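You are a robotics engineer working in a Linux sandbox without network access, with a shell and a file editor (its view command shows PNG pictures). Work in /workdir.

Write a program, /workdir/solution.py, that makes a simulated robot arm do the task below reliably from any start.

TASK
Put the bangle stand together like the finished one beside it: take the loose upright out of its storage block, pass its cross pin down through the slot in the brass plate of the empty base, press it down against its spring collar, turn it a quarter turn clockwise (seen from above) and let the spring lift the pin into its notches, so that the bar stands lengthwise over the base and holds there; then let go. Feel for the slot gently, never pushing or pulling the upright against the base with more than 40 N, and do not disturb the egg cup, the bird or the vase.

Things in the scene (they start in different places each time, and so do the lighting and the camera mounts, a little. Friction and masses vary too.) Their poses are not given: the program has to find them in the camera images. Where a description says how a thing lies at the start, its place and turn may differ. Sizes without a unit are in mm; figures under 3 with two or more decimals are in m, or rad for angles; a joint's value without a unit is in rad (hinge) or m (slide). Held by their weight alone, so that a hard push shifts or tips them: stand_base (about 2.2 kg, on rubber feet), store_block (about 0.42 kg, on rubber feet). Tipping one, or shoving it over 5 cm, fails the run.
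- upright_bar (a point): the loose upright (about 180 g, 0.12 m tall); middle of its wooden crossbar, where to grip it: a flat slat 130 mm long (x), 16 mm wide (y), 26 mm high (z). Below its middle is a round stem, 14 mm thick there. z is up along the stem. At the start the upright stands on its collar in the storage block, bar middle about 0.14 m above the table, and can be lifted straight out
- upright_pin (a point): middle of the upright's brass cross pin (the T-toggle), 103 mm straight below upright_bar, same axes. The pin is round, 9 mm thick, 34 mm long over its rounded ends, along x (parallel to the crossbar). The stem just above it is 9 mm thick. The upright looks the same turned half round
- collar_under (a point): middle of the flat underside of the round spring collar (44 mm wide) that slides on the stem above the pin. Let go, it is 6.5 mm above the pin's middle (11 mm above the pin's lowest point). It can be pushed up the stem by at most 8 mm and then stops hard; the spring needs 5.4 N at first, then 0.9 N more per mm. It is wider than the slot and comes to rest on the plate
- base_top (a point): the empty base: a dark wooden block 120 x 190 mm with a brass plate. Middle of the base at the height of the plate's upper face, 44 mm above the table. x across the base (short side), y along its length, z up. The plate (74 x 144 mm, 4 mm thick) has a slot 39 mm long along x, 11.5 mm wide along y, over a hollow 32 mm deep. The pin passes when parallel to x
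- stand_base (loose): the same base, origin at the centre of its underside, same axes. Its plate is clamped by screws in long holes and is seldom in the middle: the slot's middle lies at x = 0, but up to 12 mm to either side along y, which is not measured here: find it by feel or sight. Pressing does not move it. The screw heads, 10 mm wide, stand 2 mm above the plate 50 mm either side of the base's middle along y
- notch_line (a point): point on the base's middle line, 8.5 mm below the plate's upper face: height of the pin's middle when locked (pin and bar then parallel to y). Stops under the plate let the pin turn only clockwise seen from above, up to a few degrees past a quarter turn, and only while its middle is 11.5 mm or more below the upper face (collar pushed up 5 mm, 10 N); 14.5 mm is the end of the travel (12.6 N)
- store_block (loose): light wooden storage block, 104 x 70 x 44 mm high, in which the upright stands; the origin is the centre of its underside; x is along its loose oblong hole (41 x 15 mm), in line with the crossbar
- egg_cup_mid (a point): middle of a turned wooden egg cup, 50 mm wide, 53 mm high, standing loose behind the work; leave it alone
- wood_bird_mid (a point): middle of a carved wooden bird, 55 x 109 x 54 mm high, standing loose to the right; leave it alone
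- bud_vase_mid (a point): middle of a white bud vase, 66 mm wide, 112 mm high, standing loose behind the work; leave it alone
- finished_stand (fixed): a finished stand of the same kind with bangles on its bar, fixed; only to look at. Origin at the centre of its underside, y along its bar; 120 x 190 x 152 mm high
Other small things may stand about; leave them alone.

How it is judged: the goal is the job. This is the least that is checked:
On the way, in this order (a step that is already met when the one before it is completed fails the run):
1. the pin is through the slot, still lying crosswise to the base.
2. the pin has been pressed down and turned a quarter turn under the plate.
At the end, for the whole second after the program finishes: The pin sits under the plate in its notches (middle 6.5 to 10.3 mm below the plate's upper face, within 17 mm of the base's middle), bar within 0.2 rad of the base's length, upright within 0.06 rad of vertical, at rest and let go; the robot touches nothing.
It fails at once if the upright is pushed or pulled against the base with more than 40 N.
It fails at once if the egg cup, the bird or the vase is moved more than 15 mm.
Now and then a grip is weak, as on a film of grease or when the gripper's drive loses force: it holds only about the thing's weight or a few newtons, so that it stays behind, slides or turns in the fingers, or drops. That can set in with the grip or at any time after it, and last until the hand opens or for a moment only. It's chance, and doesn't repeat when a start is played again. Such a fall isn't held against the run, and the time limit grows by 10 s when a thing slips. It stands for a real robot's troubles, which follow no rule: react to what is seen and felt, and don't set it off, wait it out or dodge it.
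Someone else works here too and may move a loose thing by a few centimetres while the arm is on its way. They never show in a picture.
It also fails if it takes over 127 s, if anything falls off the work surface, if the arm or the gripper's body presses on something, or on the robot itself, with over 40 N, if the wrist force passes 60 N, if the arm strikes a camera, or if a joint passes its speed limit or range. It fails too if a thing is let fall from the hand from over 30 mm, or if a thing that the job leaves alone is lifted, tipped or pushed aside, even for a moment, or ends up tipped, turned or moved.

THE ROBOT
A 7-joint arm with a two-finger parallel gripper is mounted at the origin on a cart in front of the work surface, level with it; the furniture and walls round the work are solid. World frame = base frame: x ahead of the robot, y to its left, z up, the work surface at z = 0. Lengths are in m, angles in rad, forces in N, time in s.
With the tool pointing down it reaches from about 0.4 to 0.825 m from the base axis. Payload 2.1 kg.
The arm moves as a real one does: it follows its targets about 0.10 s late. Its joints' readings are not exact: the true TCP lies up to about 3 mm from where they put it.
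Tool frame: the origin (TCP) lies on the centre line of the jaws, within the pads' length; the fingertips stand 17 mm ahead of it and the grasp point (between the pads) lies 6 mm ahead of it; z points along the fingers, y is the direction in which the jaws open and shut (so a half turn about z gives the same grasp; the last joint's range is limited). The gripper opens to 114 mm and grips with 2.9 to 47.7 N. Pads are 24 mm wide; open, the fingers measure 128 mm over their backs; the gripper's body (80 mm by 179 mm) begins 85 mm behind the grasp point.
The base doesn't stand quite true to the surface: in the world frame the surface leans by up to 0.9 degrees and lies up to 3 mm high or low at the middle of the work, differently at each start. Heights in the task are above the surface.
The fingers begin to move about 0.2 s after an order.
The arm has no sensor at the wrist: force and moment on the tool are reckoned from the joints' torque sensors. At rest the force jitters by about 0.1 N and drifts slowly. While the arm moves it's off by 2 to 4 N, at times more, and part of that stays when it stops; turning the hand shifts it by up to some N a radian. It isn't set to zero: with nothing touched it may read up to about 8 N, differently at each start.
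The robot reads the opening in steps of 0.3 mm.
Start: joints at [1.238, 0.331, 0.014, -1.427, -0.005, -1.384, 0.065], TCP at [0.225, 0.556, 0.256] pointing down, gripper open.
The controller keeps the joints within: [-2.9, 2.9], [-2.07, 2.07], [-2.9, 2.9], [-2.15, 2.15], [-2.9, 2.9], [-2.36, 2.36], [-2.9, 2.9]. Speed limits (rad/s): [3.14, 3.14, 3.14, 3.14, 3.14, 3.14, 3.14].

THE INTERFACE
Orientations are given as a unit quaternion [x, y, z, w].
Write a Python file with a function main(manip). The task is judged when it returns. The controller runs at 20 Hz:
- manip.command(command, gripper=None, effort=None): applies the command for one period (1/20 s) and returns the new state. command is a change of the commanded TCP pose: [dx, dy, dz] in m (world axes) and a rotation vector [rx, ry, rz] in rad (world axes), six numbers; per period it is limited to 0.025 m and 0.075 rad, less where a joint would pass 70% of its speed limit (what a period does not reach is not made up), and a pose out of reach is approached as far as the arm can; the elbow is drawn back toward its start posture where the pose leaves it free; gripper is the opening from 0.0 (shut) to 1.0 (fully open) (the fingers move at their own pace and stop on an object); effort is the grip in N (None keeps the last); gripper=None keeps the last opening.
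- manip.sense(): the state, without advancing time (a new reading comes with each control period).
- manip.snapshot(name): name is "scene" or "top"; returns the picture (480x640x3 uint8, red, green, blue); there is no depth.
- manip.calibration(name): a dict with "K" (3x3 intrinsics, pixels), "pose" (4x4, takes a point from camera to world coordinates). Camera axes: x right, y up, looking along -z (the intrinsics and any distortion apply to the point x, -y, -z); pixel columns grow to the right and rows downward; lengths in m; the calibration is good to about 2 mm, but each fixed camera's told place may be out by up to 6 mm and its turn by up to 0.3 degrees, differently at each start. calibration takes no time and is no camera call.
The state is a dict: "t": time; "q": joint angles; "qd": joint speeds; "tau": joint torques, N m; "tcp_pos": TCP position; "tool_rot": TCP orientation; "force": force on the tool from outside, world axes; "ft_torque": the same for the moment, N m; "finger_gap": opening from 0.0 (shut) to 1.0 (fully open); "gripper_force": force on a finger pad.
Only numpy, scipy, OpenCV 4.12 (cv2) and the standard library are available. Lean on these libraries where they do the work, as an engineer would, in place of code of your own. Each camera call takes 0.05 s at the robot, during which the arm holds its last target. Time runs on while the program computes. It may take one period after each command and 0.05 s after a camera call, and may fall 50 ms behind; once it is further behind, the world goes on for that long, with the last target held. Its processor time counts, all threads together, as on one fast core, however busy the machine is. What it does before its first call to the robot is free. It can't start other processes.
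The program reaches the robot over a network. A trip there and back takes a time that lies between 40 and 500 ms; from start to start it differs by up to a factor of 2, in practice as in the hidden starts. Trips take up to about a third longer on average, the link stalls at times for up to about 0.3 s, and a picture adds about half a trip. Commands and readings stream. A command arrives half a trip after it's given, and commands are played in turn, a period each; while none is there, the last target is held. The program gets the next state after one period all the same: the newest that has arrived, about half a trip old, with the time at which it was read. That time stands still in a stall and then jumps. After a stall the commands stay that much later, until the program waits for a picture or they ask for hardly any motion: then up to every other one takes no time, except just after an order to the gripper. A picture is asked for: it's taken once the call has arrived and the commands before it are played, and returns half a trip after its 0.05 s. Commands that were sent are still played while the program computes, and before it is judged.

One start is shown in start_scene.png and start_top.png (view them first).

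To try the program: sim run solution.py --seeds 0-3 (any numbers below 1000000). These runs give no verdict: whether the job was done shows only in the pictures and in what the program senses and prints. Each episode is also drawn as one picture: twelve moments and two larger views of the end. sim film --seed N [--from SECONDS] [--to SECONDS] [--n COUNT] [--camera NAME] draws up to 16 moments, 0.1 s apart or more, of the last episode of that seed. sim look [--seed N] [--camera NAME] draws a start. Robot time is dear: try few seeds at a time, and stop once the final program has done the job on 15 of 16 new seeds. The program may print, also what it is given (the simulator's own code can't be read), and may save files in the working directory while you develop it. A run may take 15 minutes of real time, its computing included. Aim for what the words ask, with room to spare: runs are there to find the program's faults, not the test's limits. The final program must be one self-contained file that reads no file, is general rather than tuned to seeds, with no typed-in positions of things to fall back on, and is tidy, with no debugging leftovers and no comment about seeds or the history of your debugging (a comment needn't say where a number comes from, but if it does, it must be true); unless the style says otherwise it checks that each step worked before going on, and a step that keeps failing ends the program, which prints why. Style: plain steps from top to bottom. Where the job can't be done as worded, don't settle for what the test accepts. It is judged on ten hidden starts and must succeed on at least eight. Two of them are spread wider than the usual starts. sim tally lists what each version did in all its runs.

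View /workdir/start_scene.png

View /workdir/start_top.png

```bash
cd /workdir; ls -la; sim --help; sim run --help; sim look --help; sim film --help; nproc; python3 -V
```

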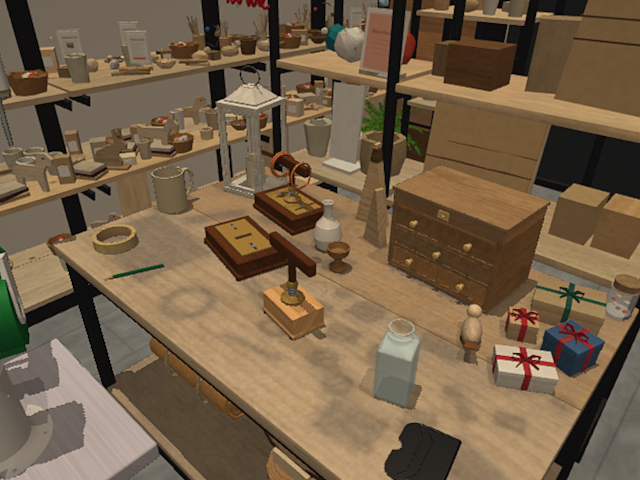

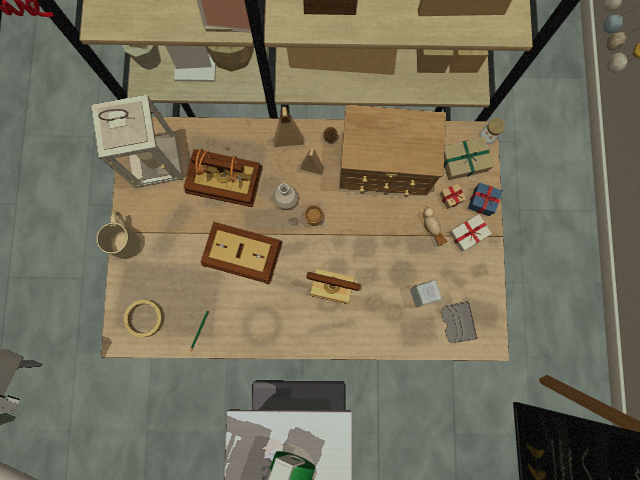

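```text
total 936
drwxr-xr-x  3 agent agent   4096 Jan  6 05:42 .
drwxr-xr-x 23 root  root    4096 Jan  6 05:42 ..
drwxr-xr-x  2 agent agent   4096 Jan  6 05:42 pics
-rw-r--r--  1 agent agent 457671 Jan  1  1970 start_scene.png
-rw-r--r--  1 agent agent 486273 Jan  1  1970 start_top.png
usage: sim [-h] {run,look,film,tally} ...

positional arguments:
  {run,look,film,tally}

options:
  -h, --help            show this help message and exit
usage: sim run [-h] [--seeds SEEDS] [--film] program

positional arguments:
  program

options:
  -h, --help     show this help message and exit
  --seeds SEEDS
  --film
usage: sim look [-h] [--seed SEED] [--camera CAMERA]

options:
  -h, --help       show this help message and exit
  --seed SEED
  --camera CAMERA
usage: sim film [-h] [--seed SEED] [--from START] [--to STOP] [--n N]
                [--camera CAMERA]

options:
  -h, --help       show this help message and exit
  --seed SEED
  --from START
  --to STOP
  --n N
  --camera CAMERA
4
Python 3.13.15
```

```bash
cd /workdir; ls pics; for s in 0 1 2; do sim look --seed $s; done; sim look --seed 0 --camera top; ls -la . pics; sim tally; python3 -c "import matplotlib; print('mpl')"; python3 -c "import PIL; print('pil')"
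```

```text
picture: /workdir/pics/look_1.png
picture: /workdir/pics/look_2.png
picture: /workdir/pics/look_3.png
picture: /workdir/pics/look_4.png
.:
total 936
drwxr-xr-x  3 agent agent   4096 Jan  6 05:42 .
drwxr-xr-x 23 root  root    4096 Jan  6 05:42 ..
drwxr-xr-x  2 agent agent   4096 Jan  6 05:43 pics
-rw-r--r--  1 agent agent 457671 Jan  1  1970 start_scene.png
-rw-r--r--  1 agent agent 486273 Jan  1  1970 start_top.png

pics:
total 1808
drwxr-xr-x 2 agent agent   4096 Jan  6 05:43 .
drwxr-xr-x 3 agent agent   4096 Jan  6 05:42 ..
-rw-r--r-- 1 agent agent 439022 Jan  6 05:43 look_1.png
-rw-r--r-- 1 agent agent 453567 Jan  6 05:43 look_2.png
-rw-r--r-- 1 agent agent 458999 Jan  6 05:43 look_3.png
-rw-r--r-- 1 agent agent 481773 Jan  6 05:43 look_4.png
no runs yet
pil
Traceback (most recent call last):
  File "<string>", line 1, in <module>
    import matplotlib; print('mpl')
    ^^^^^^^^^^^^^^^^^
ModuleNotFoundError: No module named 'matplotlib'
```

```bash
cd /workdir; mkdir -p dev data; cat > dev/grab.py <<'E'
import numpy as np, cv2, pickle, time, os
def main(manip):
    s=manip.sense(); print(s)
    d={'s':s}
    for n in ('scene','top'):
        d[n]=manip.snapshot(n); d[n+'_cal']=manip.calibration(n)
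        print(manip.sense()['t'])
    print(d['scene_cal'],d['top_cal'])
    k=len(os.listdir('/workdir/data'))
    pickle.dump(d,open('/workdir/data/s%03d.pkl'%k,'wb'))
E
time sim run dev/grab.py --seeds 0-1; ls data; sim tally
```

View /workdir/pics/look_2.png

View /workdir/pics/look_4.png

```text
seed 0: ran (2.21 s)
  peaks (forces smoothed over 0.04 s; joint_speed as a share of its limit): {'wrist_N': 0.01, 'joint_speed': 0.0}
  printed:
    {'t': 0.0, 'q': array([ 1.23847017,  0.3347728 ,  0.01739946, -1.42730928, -0.00452244,
           -1.38027783,  0.0666838 ]), 'qd': array([-0.00098487, -0.00046335, -0.00113795,  0.0006107 ,  0.00033691,
            0.00169179,  0.00037506]), 'tau': array([  0.75712652, -21.2170396 ,  -0.30035481,  12.84026022,
            -0.16713022,  -0.69153908,  -0.05841483]), 'tcp_pos': array([0.22317008, 0.55853702, 0.25287682]), 'tool_rot': array([ 8.28405985e-01,  5.60127654e-01, -6.74967004e-04, -2.83469548e-04]), 'force': array([ 1.99649772,  1.73396218, -2.77021502]), 'ft_torque': array([ 0.21243854, -0.44808433, -0.12798587]), 'gripper_force': 0.0, 'finger_gap': 1.0000176149374669}
    0.325
    0.775
    {'K': array([[495.84999588,   0.        , 314.00914818],
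           [  0.        , 495.84999588, 246.12906067],
           [  0.        ,   0.        ,   1.        ]]), 'pose': array([[ 0.66589393,  0.39676041, -0.63179621, -0.03885848],
           [-0.74521509,  0.31377126, -0.58838939, -0.65393382],
           [-0.03521012,  0.86262899,  0.50461022,  0.58016738],
           [ 0.        ,  0.        ,  0.        ,  1.        ]])} {'K': array([[533.9529227 ,   0.        , 324.25703504],
           [  0.        , 533.9529227 , 249.58244831],
           [  0.        ,   0.        ,   1.        ]]), 'pose': array([[ 0.00260059,  0.98529025, -0.17086942,  0.35300071],
           [-0.99997834,  0.00152915, -0.00640186, -0.08164438],
           [-0.0060464 ,  0.17088237,  0.98527288,  1.40504211],
           [ 0.        ,  0.        ,  0.        ,  1.        ]])}
seed 1: ran (2.19 s)
  peaks (forces smoothed over 0.04 s; joint_speed as a share of its limit): {'wrist_N': 0.43, 'joint_speed': 0.01}
  printed:
    {'t': 0.0, 'q': array([ 1.23939656e+00,  3.34704455e-01,  1.74361089e-02, -1.43143345e+00,
           -2.07437509e-04, -1.38032166e+00,  6.67937090e-02]), 'qd': array([-0.00718995,  0.00447522,  0.00368397, -0.00177514,  0.01112033,
            0.00786499,  0.00595611]), 'tau': array([  0.39192045, -18.93103742,  -0.23868347,  11.2979622 ,
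            -0.35387004,   0.58359997,  -0.07957278]), 'tcp_pos': array([0.22078391, 0.55752883, 0.25094486]), 'tool_rot': array([ 8.28388042e-01,  5.60142676e-01, -3.59800402e-03, -6.99569291e-04]), 'force': array([-0.32287525, -3.15266547, -0.75479889]), 'ft_torque': array([-0.12956945,  0.04239205, -0.1422154 ]), 'gripper_force': 0.0, 'finger_gap': 1.0000176149374669}
    0.3167
    0.7583
    {'K': array([[495.84999588,   0.        , 314.00914818],
           [  0.        , 495.84999588, 246.12906067],
           [  0.        ,   0.        ,   1.        ]]), 'pose': array([[ 0.67042077,  0.38824246, -0.63230038, -0.01552827],
           [-0.74189457,  0.33774147, -0.5792436 , -0.6302033 ],
           [-0.0113329 ,  0.85743716,  0.51446388,  0.59229997],
           [ 0.        ,  0.        ,  0.        ,  1.        ]])} {'K': array([[533.9529227 ,   0.        , 324.25703504],
           [  0.        , 533.9529227 , 249.58244831],
           [  0.        ,   0.        ,   1.        ]]), 'pose': array([[-0.01905817,  0.99071979, -0.13457743,  0.36978714],
           [-0.99980604, -0.01821596,  0.00748687, -0.07945587],
           [ 0.00496593,  0.13469401,  0.9908748 ,  1.40014687],
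           [ 0.        ,  0.        ,  0.        ,  1.        ]])}
2 run
s000.pkl
s001.pkl
version 1, dev/grab.py: 2 runs, on seeds 0-1; peak wrist force 0 N, highest fall 0 mm, largest shift of a thing to be left alone 0 mm
The program as it stands hasn't run.

real	0m7.066s
user	0m0.020s
sys	0m0.016s
```

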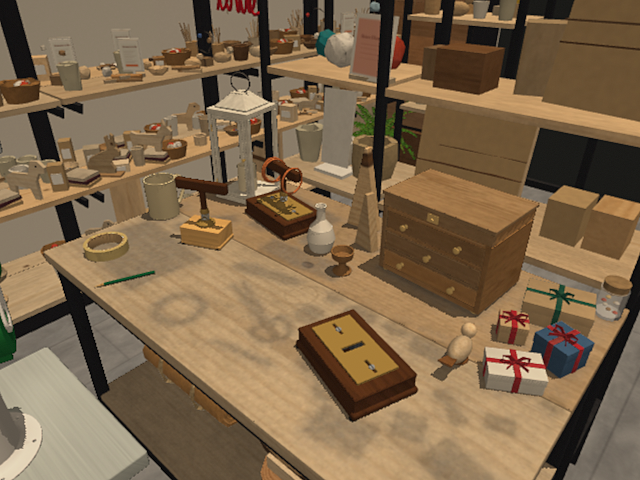

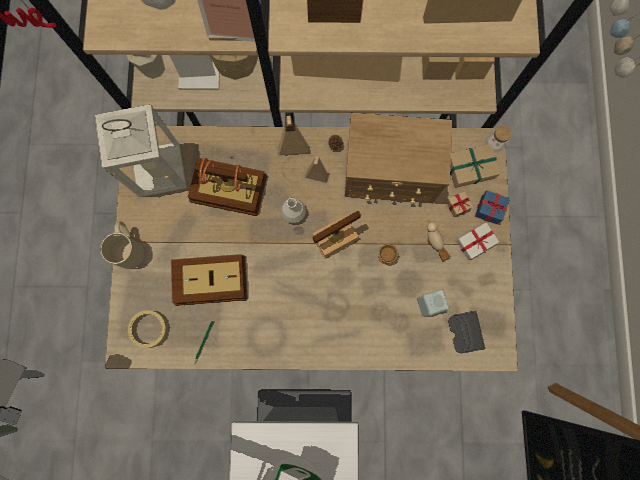

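```bash
cd /workdir; sed -i '/print/d' dev/grab.py; sed -i 's/    d={/    s=manip.sense()\n    d={/' dev/grab.py; for s in $(seq 2 19); do sim run dev/grab.py --seeds $s >/dev/null; done; ls data
cat > dev/mont.py <<'E'
import pickle,glob,cv2,numpy as np
D=[pickle.load(open(f,'rb')) for f in sorted(glob.glob('data/s*.pkl'))]
ims=[d['top'][110:390,80:540] for d in D]
cv2.imwrite('dev/m_top.png',np.vstack([np.hstack(ims[i:i+4]) for i in range(0,20,4)])[...,::-1])
ims=[d['scene'][140:440,60:540] for d in D]
cv2.imwrite('dev/m_scene.png',np.vstack([np.hstack(ims[i:i+4]) for i in range(0,20,4)])[...,::-1])
E
python3 dev/mont.py
```

View /workdir/dev/m_top.png

View /workdir/dev/m_scene.png

```text
s000.pkl
s001.pkl
s002.pkl
s003.pkl
s004.pkl
s005.pkl
s006.pkl
s007.pkl
s008.pkl
s009.pkl
s010.pkl
s011.pkl
s012.pkl
s013.pkl
s014.pkl
s015.pkl
s016.pkl
s017.pkl
s018.pkl
s019.pkl
```

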